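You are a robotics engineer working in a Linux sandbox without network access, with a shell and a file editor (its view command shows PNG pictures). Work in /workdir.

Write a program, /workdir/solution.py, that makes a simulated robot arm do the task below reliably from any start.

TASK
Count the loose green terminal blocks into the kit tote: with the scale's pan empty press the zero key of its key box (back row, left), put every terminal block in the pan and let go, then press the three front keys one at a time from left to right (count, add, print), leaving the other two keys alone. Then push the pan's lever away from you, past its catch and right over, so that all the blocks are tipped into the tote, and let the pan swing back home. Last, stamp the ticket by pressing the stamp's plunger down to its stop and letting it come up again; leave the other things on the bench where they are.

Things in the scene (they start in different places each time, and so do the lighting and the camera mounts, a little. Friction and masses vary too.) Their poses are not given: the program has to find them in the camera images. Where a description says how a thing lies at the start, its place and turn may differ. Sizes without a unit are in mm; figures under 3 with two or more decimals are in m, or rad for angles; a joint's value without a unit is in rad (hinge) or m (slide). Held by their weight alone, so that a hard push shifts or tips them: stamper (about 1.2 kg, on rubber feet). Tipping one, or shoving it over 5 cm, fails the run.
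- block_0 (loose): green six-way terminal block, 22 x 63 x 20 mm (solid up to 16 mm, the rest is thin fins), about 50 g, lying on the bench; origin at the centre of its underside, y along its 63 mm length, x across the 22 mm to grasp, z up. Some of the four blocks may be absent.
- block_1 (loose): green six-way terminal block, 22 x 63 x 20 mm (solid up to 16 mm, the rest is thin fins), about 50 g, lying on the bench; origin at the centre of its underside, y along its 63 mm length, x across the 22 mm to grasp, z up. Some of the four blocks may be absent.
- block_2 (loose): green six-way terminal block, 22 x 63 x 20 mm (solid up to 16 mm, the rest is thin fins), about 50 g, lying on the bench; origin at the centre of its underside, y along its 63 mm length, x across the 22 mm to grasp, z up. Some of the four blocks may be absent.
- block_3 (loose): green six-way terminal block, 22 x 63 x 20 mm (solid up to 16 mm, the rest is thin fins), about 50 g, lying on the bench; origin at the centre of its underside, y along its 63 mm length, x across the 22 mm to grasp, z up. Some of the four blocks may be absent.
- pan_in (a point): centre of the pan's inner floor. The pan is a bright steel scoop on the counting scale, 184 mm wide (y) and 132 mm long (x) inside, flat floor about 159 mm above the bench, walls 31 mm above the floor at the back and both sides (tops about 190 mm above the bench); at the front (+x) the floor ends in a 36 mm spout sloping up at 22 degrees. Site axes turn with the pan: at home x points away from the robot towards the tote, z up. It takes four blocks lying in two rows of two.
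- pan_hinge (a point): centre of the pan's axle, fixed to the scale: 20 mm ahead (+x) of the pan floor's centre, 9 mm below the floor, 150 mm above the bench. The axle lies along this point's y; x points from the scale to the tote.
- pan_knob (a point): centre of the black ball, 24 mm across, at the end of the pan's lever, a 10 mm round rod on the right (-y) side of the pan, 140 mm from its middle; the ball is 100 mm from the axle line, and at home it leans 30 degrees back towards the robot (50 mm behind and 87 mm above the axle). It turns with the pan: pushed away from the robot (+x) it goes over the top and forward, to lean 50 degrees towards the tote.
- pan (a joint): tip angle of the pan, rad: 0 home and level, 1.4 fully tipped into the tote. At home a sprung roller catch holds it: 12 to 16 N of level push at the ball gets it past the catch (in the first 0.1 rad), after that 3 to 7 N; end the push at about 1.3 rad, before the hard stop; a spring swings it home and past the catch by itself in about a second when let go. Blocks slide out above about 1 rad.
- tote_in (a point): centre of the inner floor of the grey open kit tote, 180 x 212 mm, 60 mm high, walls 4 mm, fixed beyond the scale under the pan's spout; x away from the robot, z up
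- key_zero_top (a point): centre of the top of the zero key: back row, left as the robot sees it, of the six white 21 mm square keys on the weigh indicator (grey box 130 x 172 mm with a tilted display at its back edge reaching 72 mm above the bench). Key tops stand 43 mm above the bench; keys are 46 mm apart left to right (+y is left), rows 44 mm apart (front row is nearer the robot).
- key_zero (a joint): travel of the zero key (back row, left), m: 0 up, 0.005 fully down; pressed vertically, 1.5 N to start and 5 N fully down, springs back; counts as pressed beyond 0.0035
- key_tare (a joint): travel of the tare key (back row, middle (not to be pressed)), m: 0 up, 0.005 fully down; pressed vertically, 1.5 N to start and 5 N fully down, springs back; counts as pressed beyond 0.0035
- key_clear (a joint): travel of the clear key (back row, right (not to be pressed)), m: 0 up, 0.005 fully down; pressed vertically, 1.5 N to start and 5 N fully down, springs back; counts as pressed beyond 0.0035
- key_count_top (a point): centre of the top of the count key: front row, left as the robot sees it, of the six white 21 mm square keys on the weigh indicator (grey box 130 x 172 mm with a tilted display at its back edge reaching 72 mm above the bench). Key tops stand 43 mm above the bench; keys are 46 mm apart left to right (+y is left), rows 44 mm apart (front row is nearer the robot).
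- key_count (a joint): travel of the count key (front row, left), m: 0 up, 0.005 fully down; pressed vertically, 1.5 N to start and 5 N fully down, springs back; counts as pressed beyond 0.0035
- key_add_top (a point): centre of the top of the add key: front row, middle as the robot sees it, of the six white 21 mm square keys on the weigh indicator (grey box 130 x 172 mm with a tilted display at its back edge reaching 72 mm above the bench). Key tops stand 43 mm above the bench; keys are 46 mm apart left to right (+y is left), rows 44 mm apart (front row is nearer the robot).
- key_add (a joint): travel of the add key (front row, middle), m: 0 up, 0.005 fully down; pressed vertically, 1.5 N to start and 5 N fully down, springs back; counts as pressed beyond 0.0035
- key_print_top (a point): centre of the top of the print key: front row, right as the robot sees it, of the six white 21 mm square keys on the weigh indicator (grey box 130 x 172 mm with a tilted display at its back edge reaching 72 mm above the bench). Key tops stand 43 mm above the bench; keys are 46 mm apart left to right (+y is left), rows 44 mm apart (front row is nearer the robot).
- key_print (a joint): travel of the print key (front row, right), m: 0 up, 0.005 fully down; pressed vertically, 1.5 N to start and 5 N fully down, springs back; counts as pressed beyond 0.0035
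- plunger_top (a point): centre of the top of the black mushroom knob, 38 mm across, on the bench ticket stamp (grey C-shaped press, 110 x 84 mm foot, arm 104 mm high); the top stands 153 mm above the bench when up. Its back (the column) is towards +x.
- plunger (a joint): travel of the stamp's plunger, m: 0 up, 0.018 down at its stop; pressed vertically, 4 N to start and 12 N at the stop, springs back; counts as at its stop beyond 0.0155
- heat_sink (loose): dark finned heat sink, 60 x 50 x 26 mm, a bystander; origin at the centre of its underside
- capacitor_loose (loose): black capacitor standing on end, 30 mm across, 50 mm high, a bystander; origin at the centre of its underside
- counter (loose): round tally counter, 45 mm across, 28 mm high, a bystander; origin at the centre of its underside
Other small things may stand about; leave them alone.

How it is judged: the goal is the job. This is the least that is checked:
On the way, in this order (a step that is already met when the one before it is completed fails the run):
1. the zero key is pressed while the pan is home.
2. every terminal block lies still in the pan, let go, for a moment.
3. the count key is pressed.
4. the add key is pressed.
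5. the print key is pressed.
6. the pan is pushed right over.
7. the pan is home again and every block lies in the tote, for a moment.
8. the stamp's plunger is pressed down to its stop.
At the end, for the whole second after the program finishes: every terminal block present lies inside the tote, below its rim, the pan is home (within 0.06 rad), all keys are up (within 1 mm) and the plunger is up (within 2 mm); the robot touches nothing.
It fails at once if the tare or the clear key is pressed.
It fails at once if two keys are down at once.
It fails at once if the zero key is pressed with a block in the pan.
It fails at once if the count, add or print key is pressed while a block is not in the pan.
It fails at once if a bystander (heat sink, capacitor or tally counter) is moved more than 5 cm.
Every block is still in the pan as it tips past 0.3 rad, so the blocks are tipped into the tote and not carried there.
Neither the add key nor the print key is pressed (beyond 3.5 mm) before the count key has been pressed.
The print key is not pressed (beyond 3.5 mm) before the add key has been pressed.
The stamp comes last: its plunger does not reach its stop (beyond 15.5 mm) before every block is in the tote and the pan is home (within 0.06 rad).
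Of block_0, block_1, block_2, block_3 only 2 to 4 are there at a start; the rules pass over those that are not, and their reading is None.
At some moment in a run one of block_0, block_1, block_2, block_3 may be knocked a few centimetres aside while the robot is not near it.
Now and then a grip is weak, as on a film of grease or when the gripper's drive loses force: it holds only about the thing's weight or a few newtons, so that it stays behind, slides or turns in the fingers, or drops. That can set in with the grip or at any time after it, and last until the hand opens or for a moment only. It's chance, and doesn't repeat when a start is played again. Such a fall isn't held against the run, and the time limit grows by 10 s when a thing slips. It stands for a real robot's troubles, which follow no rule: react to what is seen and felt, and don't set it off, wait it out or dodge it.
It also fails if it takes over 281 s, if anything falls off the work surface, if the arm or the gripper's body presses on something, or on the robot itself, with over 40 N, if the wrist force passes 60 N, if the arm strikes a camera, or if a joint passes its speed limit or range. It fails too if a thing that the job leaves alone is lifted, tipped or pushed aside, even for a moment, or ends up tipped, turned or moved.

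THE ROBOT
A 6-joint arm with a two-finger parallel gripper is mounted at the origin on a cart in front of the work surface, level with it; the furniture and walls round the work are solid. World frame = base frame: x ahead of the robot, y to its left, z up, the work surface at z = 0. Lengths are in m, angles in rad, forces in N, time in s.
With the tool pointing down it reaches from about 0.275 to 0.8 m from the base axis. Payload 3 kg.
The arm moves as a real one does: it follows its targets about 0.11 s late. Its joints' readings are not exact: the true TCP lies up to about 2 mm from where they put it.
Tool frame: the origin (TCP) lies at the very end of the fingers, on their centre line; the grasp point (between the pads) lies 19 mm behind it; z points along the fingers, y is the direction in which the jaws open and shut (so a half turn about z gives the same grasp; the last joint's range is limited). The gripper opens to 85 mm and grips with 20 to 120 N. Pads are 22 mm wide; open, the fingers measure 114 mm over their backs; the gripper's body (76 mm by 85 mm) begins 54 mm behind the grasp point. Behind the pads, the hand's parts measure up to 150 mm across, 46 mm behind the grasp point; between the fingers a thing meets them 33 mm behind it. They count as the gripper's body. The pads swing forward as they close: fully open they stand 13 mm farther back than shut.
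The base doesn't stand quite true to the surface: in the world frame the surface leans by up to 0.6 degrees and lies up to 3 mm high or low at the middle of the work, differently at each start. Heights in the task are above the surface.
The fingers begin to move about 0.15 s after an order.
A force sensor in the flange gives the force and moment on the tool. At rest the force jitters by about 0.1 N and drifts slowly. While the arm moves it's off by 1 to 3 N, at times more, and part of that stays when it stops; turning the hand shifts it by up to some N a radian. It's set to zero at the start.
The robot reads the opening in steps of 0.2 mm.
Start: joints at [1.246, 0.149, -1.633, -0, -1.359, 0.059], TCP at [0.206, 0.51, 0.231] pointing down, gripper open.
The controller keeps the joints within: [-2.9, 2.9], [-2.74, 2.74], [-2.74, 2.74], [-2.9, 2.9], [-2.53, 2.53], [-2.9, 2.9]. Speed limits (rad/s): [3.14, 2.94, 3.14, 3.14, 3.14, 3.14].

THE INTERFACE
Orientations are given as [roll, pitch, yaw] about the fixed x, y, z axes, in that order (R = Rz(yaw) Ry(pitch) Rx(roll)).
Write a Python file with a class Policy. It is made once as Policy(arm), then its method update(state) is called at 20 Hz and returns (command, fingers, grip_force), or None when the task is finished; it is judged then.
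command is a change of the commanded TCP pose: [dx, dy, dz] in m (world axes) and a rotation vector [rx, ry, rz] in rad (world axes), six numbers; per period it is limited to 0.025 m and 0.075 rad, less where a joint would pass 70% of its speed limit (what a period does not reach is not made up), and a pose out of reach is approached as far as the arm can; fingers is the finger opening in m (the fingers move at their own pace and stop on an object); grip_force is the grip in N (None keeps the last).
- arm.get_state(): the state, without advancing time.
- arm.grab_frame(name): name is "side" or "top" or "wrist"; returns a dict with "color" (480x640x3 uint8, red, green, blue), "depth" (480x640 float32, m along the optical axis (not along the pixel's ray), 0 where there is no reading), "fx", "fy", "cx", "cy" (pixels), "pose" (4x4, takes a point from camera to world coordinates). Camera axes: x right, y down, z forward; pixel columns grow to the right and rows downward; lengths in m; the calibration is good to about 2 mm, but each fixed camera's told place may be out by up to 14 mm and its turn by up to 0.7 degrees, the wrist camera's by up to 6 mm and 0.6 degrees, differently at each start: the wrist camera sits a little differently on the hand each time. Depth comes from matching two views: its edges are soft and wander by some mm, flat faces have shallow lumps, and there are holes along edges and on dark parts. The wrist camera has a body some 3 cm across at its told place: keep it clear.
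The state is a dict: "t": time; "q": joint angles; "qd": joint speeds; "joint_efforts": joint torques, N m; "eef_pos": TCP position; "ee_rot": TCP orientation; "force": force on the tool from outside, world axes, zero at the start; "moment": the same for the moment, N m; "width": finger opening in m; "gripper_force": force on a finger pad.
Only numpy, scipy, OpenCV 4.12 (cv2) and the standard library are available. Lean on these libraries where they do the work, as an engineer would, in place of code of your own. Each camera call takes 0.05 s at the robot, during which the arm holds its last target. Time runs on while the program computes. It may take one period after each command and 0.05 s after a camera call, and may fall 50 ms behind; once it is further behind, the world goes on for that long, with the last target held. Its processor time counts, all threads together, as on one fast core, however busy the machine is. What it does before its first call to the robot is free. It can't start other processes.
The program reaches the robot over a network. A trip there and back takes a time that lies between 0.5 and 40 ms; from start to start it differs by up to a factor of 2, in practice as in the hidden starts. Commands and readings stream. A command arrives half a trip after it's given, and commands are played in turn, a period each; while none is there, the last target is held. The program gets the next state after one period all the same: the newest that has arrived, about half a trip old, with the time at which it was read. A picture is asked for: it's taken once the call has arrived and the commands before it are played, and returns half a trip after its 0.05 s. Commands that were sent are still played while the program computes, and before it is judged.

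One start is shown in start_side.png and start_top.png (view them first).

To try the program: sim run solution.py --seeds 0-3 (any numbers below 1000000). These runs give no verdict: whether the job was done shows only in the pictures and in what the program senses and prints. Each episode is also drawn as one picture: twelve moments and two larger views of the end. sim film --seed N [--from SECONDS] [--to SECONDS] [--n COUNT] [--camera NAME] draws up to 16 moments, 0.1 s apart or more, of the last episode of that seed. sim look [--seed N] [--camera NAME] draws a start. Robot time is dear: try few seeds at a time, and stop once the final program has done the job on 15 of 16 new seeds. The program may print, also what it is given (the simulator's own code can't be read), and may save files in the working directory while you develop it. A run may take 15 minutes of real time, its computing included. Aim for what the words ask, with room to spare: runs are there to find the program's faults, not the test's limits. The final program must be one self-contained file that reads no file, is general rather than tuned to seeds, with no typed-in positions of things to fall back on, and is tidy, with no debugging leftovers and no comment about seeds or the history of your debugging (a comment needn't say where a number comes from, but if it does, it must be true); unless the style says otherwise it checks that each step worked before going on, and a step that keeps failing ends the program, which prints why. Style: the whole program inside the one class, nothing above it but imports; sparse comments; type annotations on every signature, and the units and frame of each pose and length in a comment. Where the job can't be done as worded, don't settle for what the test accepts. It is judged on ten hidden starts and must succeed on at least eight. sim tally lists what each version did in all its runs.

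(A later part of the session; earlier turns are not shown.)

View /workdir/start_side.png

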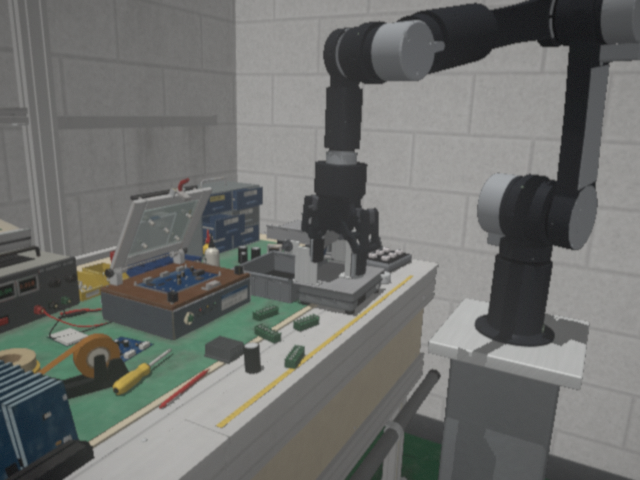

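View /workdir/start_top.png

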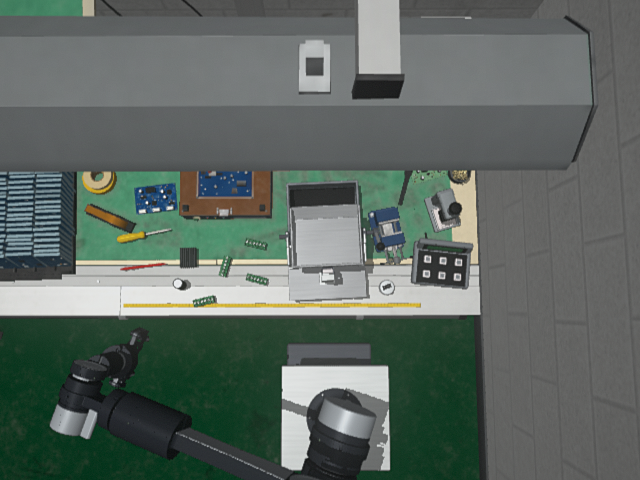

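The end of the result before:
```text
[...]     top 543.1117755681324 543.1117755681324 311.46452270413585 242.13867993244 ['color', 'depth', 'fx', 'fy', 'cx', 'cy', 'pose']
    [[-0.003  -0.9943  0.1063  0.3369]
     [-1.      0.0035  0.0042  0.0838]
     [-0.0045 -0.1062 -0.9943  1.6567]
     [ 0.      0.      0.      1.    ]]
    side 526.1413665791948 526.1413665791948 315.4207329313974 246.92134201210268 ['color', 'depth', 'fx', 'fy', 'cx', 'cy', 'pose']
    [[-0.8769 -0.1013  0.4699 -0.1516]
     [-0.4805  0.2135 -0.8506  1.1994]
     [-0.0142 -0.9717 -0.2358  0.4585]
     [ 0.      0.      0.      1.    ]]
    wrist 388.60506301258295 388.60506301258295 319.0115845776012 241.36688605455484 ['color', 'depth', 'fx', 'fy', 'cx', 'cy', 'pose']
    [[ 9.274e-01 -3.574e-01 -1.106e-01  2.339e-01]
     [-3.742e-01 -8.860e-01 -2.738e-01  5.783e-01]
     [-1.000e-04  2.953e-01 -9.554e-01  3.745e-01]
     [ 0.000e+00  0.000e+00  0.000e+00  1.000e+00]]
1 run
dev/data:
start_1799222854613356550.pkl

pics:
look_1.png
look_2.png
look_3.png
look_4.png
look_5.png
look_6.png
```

```bash
cd /workdir; cat > dev/u.py <<'E'
import numpy as np, pickle, cv2, glob
from scipy.spatial.transform import Rotation as Rot
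def cloud(f):
    d=f['depth'];v,u=np.mgrid[:480,:640]
    p=np.stack([(u-f['cx'])/f['fx']*d,(v-f['cy'])/f['fy']*d,d],-1)
    return p@f['pose'][:3,:3].T+f['pose'][:3,3]
def cm(z,lo,hi,valid):
    im=cv2.applyColorMap((np.clip((z-lo)/(hi-lo),0,1)*255).astype(np.uint8),cv2.COLORMAP_TURBO); im[~valid]=0; return im
def pair(f,lo=-0.02,hi=0.22):
    P=cloud(f); return np.hstack([f['color'][...,::-1],cm(P[...,2],lo,hi,f['depth']>0)])
E
cat > dev/a.py <<'E'
import sys; sys.path.insert(0,'dev')
from u import *
d=pickle.load(open(sorted(glob.glob('dev/data/start*'))[0],'rb'))
s=d['state'];T=np.eye(4);T[:3,:3]=Rot.from_euler('xyz',s['ee_rot']).as_matrix();T[:3,3]=s['eef_pos']
print(np.round(np.linalg.inv(T)@d['wrist']['pose'],4))
cv2.imwrite('dev/o.png',np.vstack([pair(d['top']),pair(d['wrist']),pair(d['side'],-0.02,1.0)]))
P=cloud(d['top'])
for (u,v) in [(100,60),(100,130),(300,158),(410,80),(340,60),(235,288),(330,230),(450,212),(458,268),(385,252),(200,310),(480,250),(395,220),(230,200),(40,220),(560,250)]: print(u,v,P[v,u].round(3))
f=d['top'];c=cv2.resize(f['color'][150:330,150:500,::-1],None,fx=4,fy=4,interpolation=cv2.INTER_CUBIC);z=cv2.resize(cm(P[...,2],-0.02,0.22,f['depth']>0)[150:330,150:500],None,fx=4,fy=4,interpolation=cv2.INTER_NEAREST)
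cv2.imwrite('dev/o2.png',np.vstack([c,z]))
E
python3 dev/a.py
```

View /workdir/dev/o.png

View /workdir/dev/o2.png

```text
[[ 3.000e-04 -9.557e-01 -2.943e-01  7.390e-02]
 [ 1.000e+00  3.000e-04 -0.000e+00  3.000e-04]
 [ 1.000e-04 -2.943e-01  9.557e-01 -1.438e-01]
 [ 0.000e+00  0.000e+00  0.000e+00  1.000e+00]]
100 60 [0.594 0.313 1.098]
100 130 [0.526 0.322 1.069]
300 158 [0.501 0.099 1.042]
410 80 [0.337 0.084 1.657]
340 60 [0.337 0.084 1.657]
235 288 [0.374 0.321 0.02 ]
330 230 [0.53  0.039 0.163]
450 212 [ 0.599 -0.326  0.042]
458 268 [ 0.425 -0.317  0.145]
385 252 [0.337 0.084 1.657]
200 310 [0.337 0.084 1.657]
480 250 [ 0.488 -0.426 -0.006]
395 220 [ 0.573 -0.158  0.058]
230 200 [0.629 0.328 0.09 ]
40 220 [0.569 0.873 0.11 ]
560 250 [ 0.485 -0.659  0.022]
```

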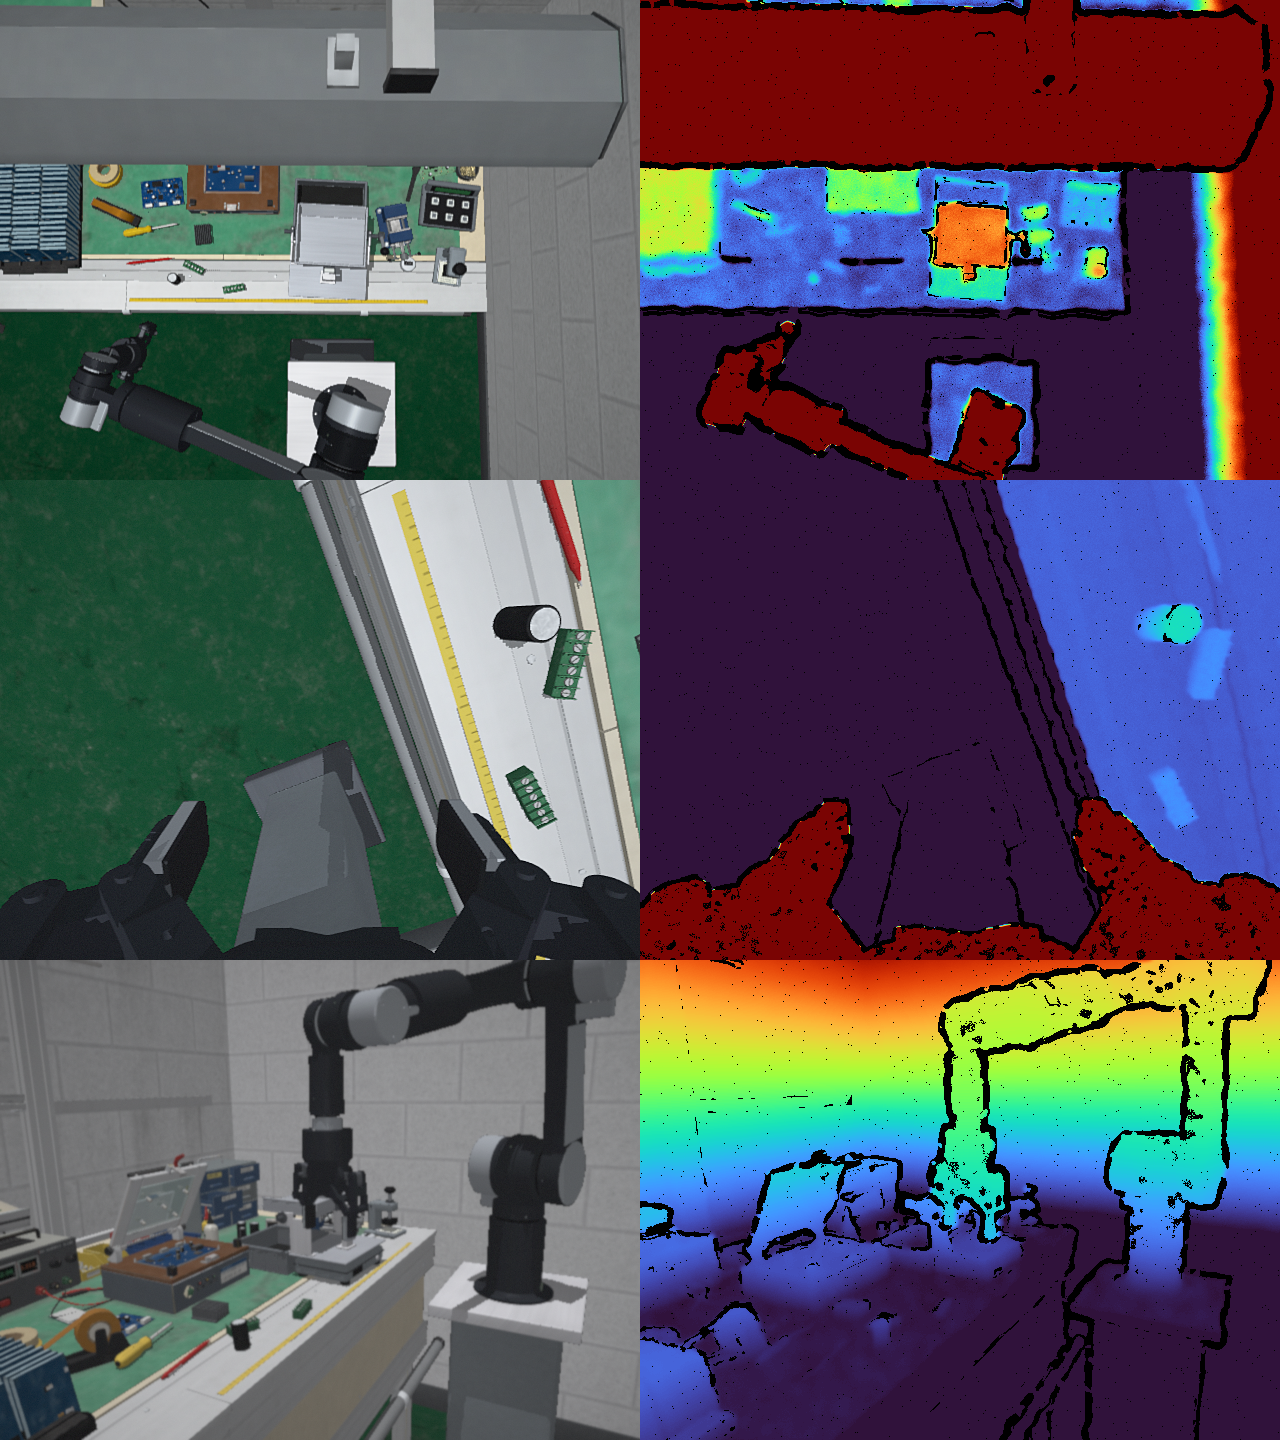

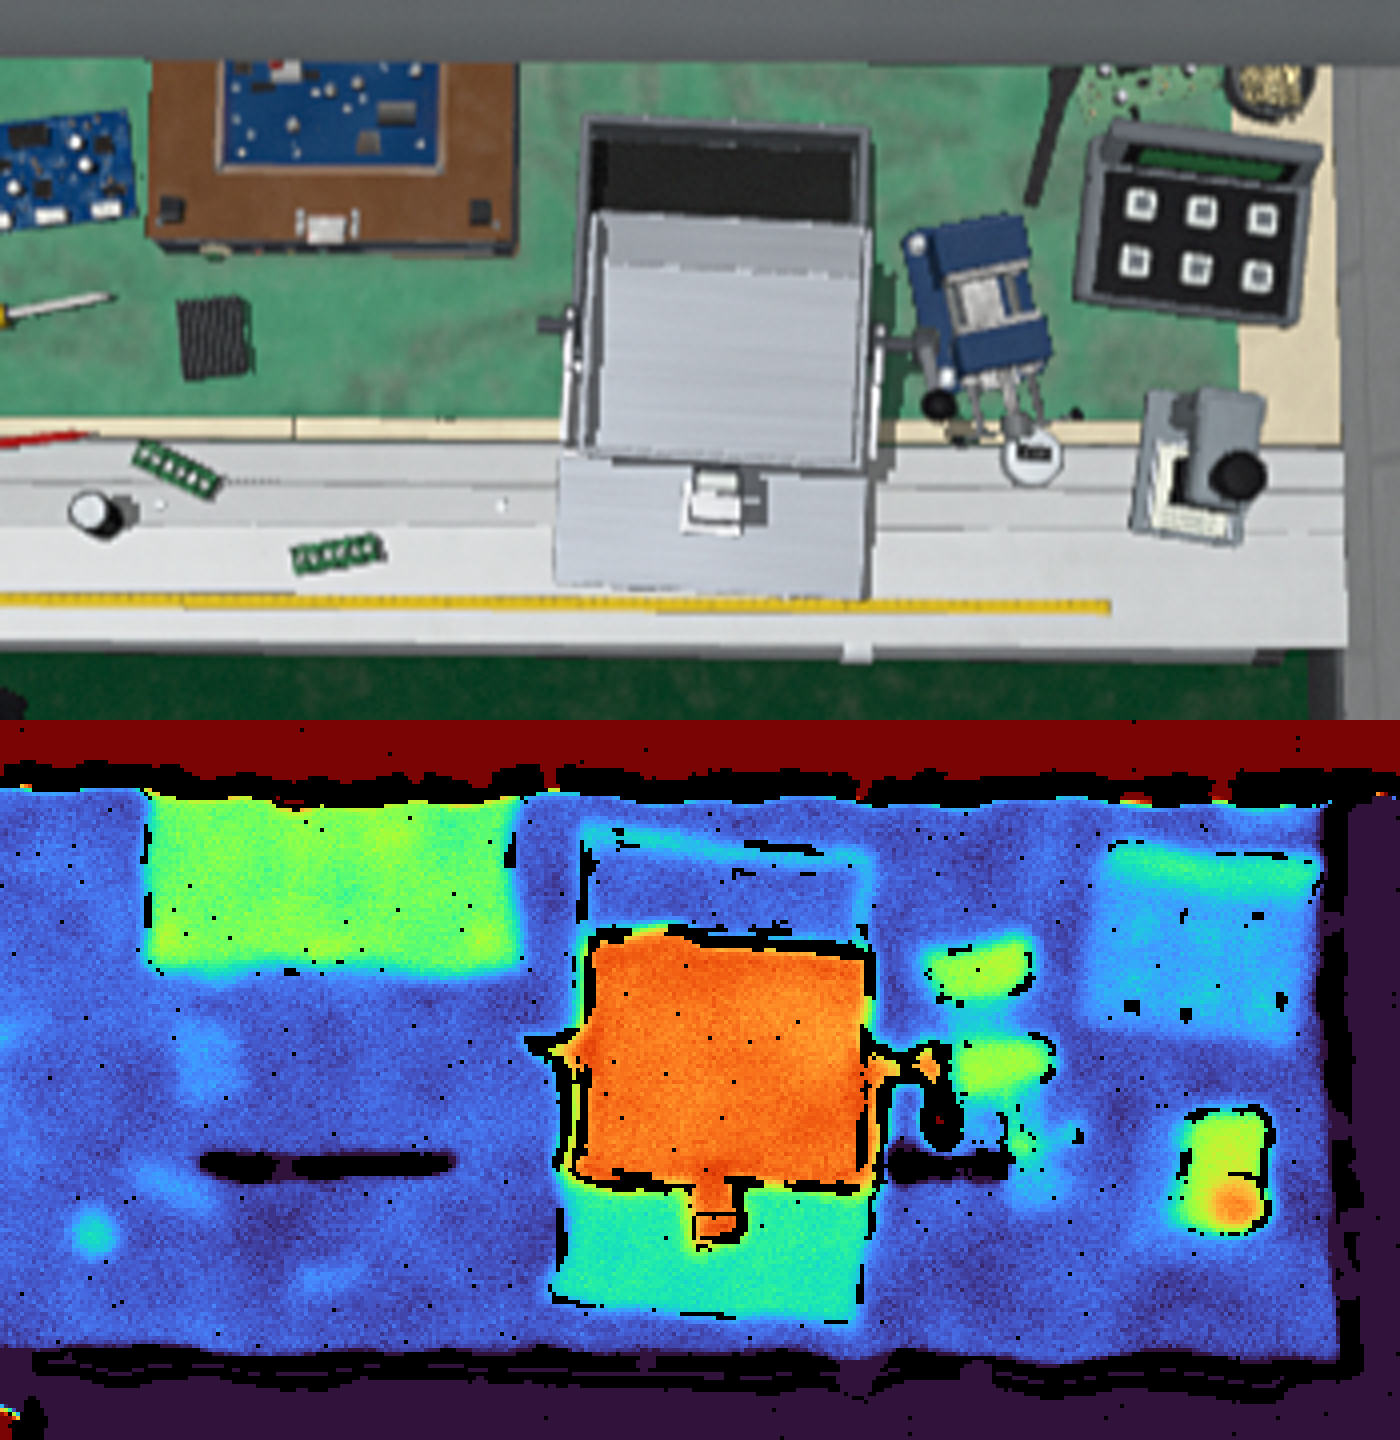

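```bash
cd /workdir; for s in $(seq 4 27); do sim look --seed $s --camera top >/dev/null; done; python3 - <<'E'
import cv2,numpy as np
ims=[cv2.resize(cv2.imread(f'pics/look_{i}.png')[150:325,130:500],None,fx=1.6,fy=1.6,interpolation=cv2.INTER_CUBIC) for i in range(7,31)]
for k,im in enumerate(ims): cv2.putText(im,str(k+4),(5,20),0,0.7,(0,0,255),2)
for j in range(2):
    cv2.imwrite(f'dev/m{j}.png',np.vstack([np.hstack(ims[12*j+3*r:12*j+3*r+3]) for r in range(4)]))
E
```

View /workdir/dev/m0.png

View /workdir/dev/m1.png

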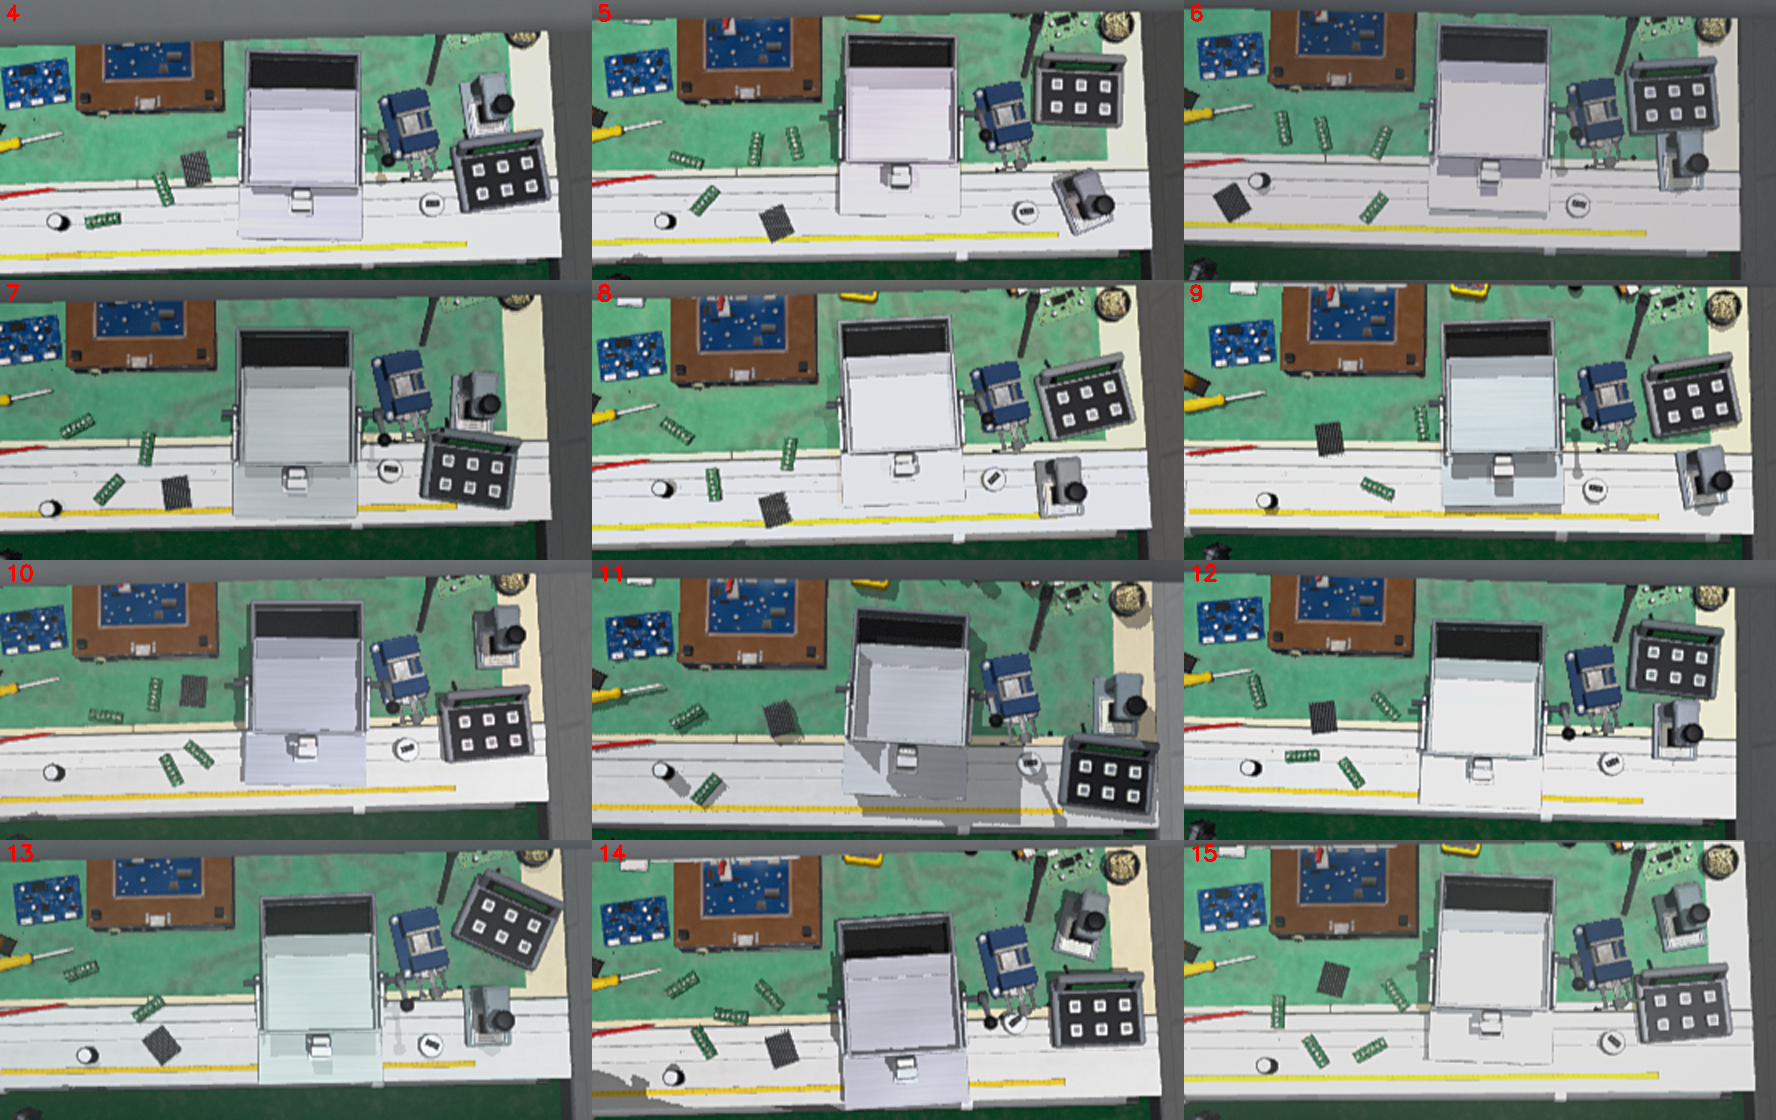

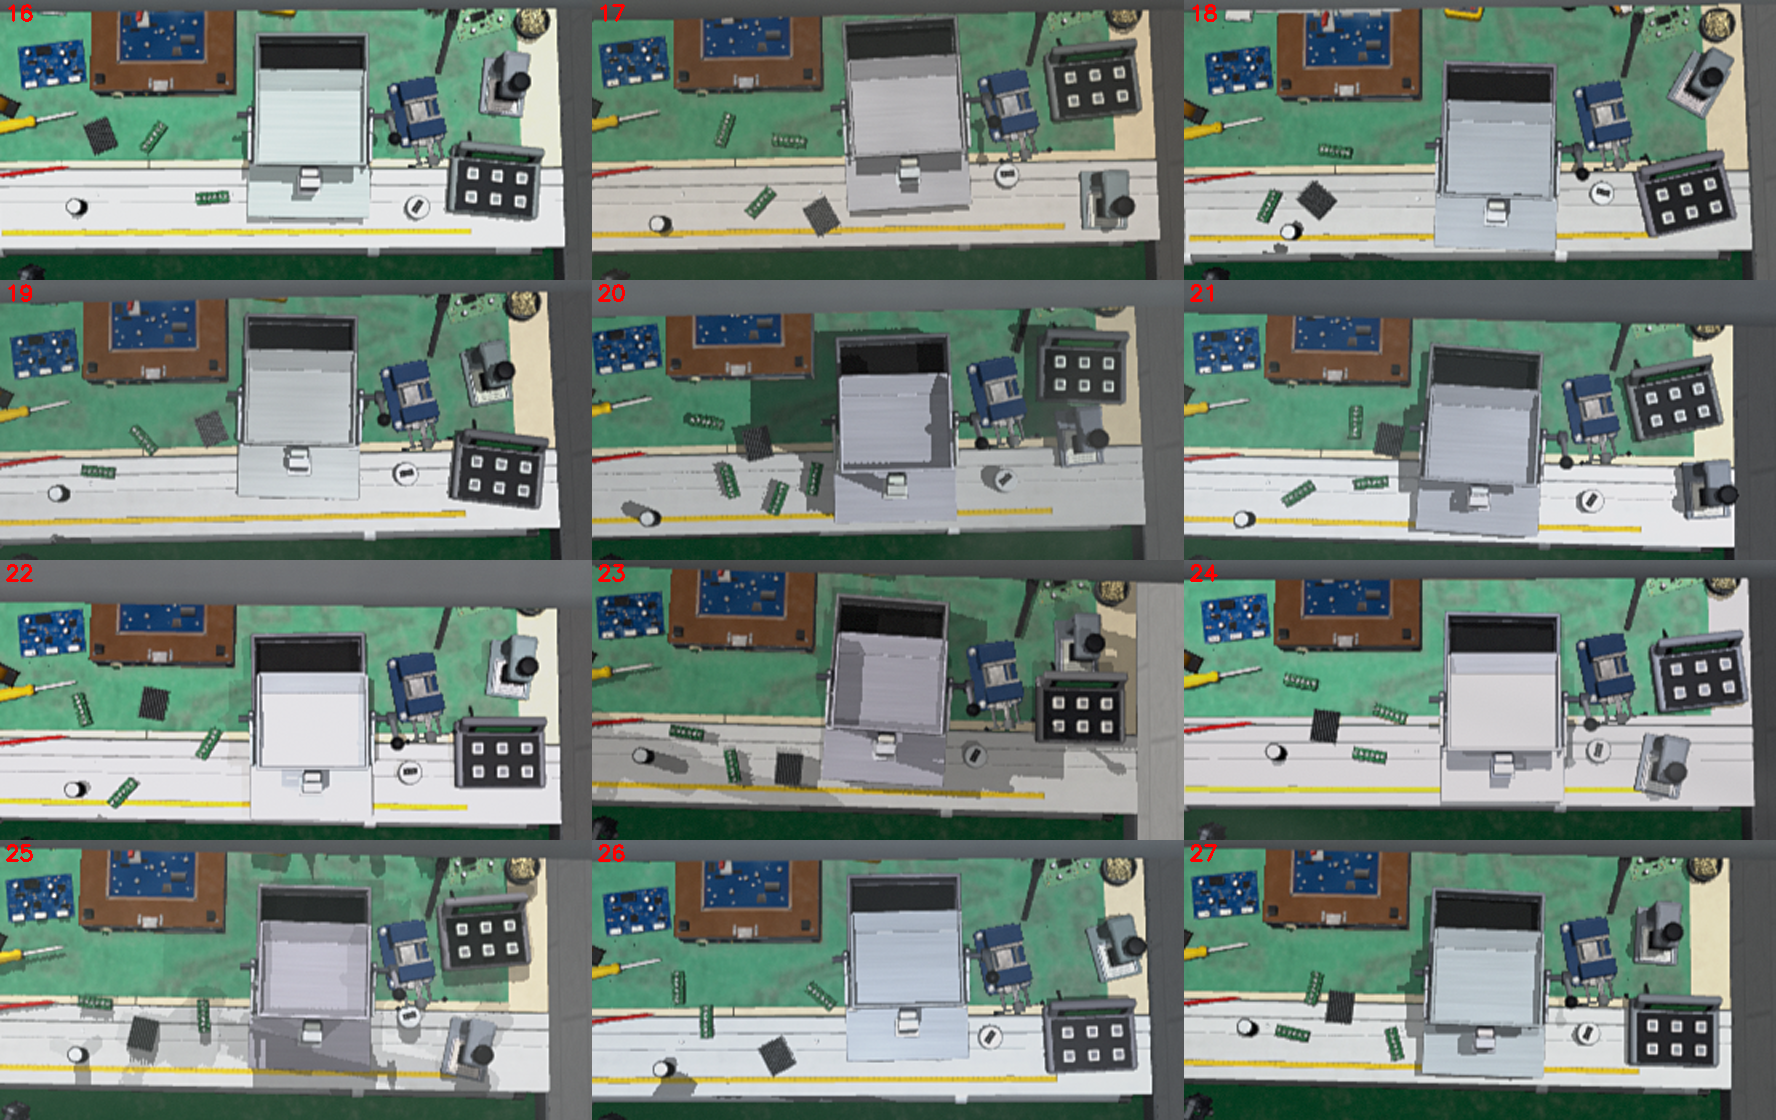

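```bash
cd /workdir; cat > dev/probe1.py <<'E'
import numpy as np, pickle, time
from scipy.spatial.transform import Rotation as Rot
def down(yaw,tx=0,ty=0): return Rot.from_rotvec([tx,ty,0])*Rot.from_euler('xyz',[np.pi,0,yaw])
class Policy:
    def __init__(self, arm):
        self.arm=arm; self.g=self.run(); self.log=[]; self.fr={}; self.w=0.085; self.p=None
    def update(self, s):
        self.s=s
        if self.p is None: self.p=s['eef_pos'].copy(); self.r=Rot.from_euler('xyz',s['ee_rot'])
        self.log.append((s,self.p.copy(),self.r.as_rotvec()))
        c=next(self.g,None)
        if c is None:
            pickle.dump((self.fr,self.log),open('/workdir/dev/data/p1_%d.pkl'%time.time_ns(),'wb')); return None
        return c,self.w,40
    def move(self,p,r,v=0.25,w=0.8):
        p=np.array(p,float);p0,r0=self.p,self.r; rv=(r*r0.inv()).as_rotvec()
        n=int(np.ceil(20*1.57*max(np.linalg.norm(p-p0)/v,np.linalg.norm(rv)/w,0.2)))
        for i in range(1,n+1):
            a=(1-np.cos(np.pi*i/n))/2; pn=p0+a*(p-p0); rn=Rot.from_rotvec(a*rv)*r0
            c=np.r_[pn-self.p,(rn*self.r.inv()).as_rotvec()]; self.p,self.r=pn,rn
            yield c
        for i in range(10): yield np.zeros(6)
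        print(round(self.s['t'],2),p,((self.s['eef_pos']-p)*1000).round(2),(Rot.from_euler('xyz',self.s['ee_rot'])*r.inv()).as_rotvec().round(4),self.s['q'].round(2),self.s['force'].round(1))
    def snap(self,n,cam='wrist'):
        f=self.arm.grab_frame(cam); f['state']=self.s; self.fr[n]=f
    def run(self):
        self.snap('top','top')
        for w in (0.085,0.06,0.04,0.022,0.0):
            self.w=w
            for i in range(20): yield np.zeros(6)
            self.snap('w%d'%(w*1000)); self.snap('s%d'%(w*1000),'side'); print(self.s['width'])
        self.w=0.085
        yield from self.move([0.42,0.33,0.25],down(0)); self.snap('blocks')
        yield from self.move([0.46,0.24,0.15],down(0)); self.snap('blocks2')
        yield from self.move([0.44,0.28,0.33],down(0)); self.snap('blocks3')
        yield from self.move([0.50,0.0,0.33],down(0)); self.snap('pan')
        yield from self.move([0.47,-0.09,0.31],down(0)); self.snap('ball')
        yield from self.move([0.60,0.03,0.33],down(0,0,0.2)); self.snap('tote')
        yield from self.move([0.48,-0.33,0.30],down(0)); self.snap('right')
        yield from self.move([0.55,-0.33,0.20],down(0)); self.snap('keys0')
        yield from self.move([0.57,-0.36,0.20],down(1.4)); self.snap('keys1')
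        yield from self.move([0.57,-0.33,0.20],down(0));
        yield from self.move([0.57,-0.30,0.20],down(-1.7)); self.snap('keys2')
        yield from self.move([0.40,-0.35,0.24],down(0)); self.snap('stamp')
E
sim run dev/probe1.py --seeds 9
cat > dev/a.py <<'E'
import sys; sys.path.insert(0,'dev')
from u import *
fr,log=pickle.load(open(sorted(glob.glob('dev/data/p1*'))[0],'rb'))
cv2.imwrite('dev/o.png',np.vstack([pair(fr[n],-0.01,0.08 if n!='blocks3' else 0.2) for n in ('blocks','blocks2','blocks3')]))
cv2.imwrite('dev/o2.png',np.vstack([pair(fr[n],0.0,0.26) for n in ('pan','ball','tote')]))
cv2.imwrite('dev/o3.png',np.vstack([pair(fr[n],0.0,0.17) for n in ('right','keys0','stamp')]))
E
python3 dev/a.py
```

View /workdir/dev/o.png

View /workdir/dev/o2.png

View /workdir/dev/o3.png

```text
seed 9: ran (38.1 s, 0.28 s of it while the program computed)
  peaks (forces smoothed over 0.04 s; joint_speed as a share of its limit): {'wrist_N': 1.38, 'joint_speed': 0.28}
  printed:
    0.085002
    0.060078
    0.03999
    0.021948
    0.0
    8.85 [0.42 0.33 0.25] [-0.07  0.37  0.5 ] [ 0.0006 -0.0005 -0.0003] [ 0.73  0.1  -1.65  0.   -1.39  0.73] [-2.4 -1.2 -0.9]
    10.35 [0.46 0.24 0.15] [ 0.65 -0.05  0.86] [-0.0003 -0.0018 -0.0003] [ 0.54  0.13 -1.82 -0.   -1.19  0.54] [-2.3 -1.7 -0.9]
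    12.14 [0.44 0.28 0.33] [ 0.13 -0.12  0.05] [-0.0011 -0.0008 -0.    ] [ 0.63  0.04 -1.55 -0.   -1.55  0.63] [-1.8 -1.9 -0.7]
    14.53 [0.5  0.   0.33] [-0.23  0.31  0.54] [ 0.0003 -0.0004 -0.    ] [ 0.07 -0.01 -1.61  0.   -1.55  0.07] [-1.7 -2.1 -1. ]
    15.78 [ 0.47 -0.09  0.31] [0.23 0.01 0.61] [ 0.0002 -0.0009 -0.0005] [-0.12 -0.07 -1.7   0.   -1.51 -0.12] [-1.4 -1.3 -0.5]
    17.52 [0.6  0.03 0.33] [-0.09 -0.21  1.41] [-0.     -0.0029 -0.0003] [ 0.09  0.43 -1.1   0.02 -1.81  0.1 ] [-1.9 -2.1  0.1]
    20.52 [ 0.48 -0.33  0.3 ] [-0.04  0.24  0.48] [-0.     -0.0008  0.    ] [-0.55  0.21 -1.43  0.   -1.51 -0.55] [-2.7 -1.7 -0.7]
    21.92 [ 0.55 -0.33  0.2 ] [-0.04  0.13 -0.21] [ 0.0005 -0.     -0.0001] [-0.49  0.41 -1.39  0.   -1.35 -0.49] [-2.5 -1.3 -1.2]
    25.26 [ 0.57 -0.36  0.2 ] [0.34 0.4  0.58] [ 0.0015 -0.001  -0.0002] [-0.52  0.49 -1.27  0.   -1.38 -1.92] [-0.6  0.9 -0.7]
    28.6 [ 0.57 -0.33  0.2 ] [0.29 0.64 0.48] [ 0.0013 -0.0014 -0.0003] [-0.48  0.45 -1.33  0.   -1.36 -0.48] [-1.8 -1.7 -0.3]
    32.45 [ 0.57 -0.3   0.2 ] [0.07 0.13 0.57] [-0.0014  0.0003 -0.    ] [-0.43  0.41 -1.38 -0.   -1.35  1.27] [-3.7  0.4 -1.5]
    36.4 [ 0.4  -0.35  0.24] [-0.15 -0.35  0.7 ] [-0.0019 -0.0002  0.0005] [-0.66  0.09 -1.67 -0.   -1.37 -0.66] [-1.5 -1.3 -0.7]
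seed 9 drawn, picture: /workdir/pics/film_2_9.png
1 run
```

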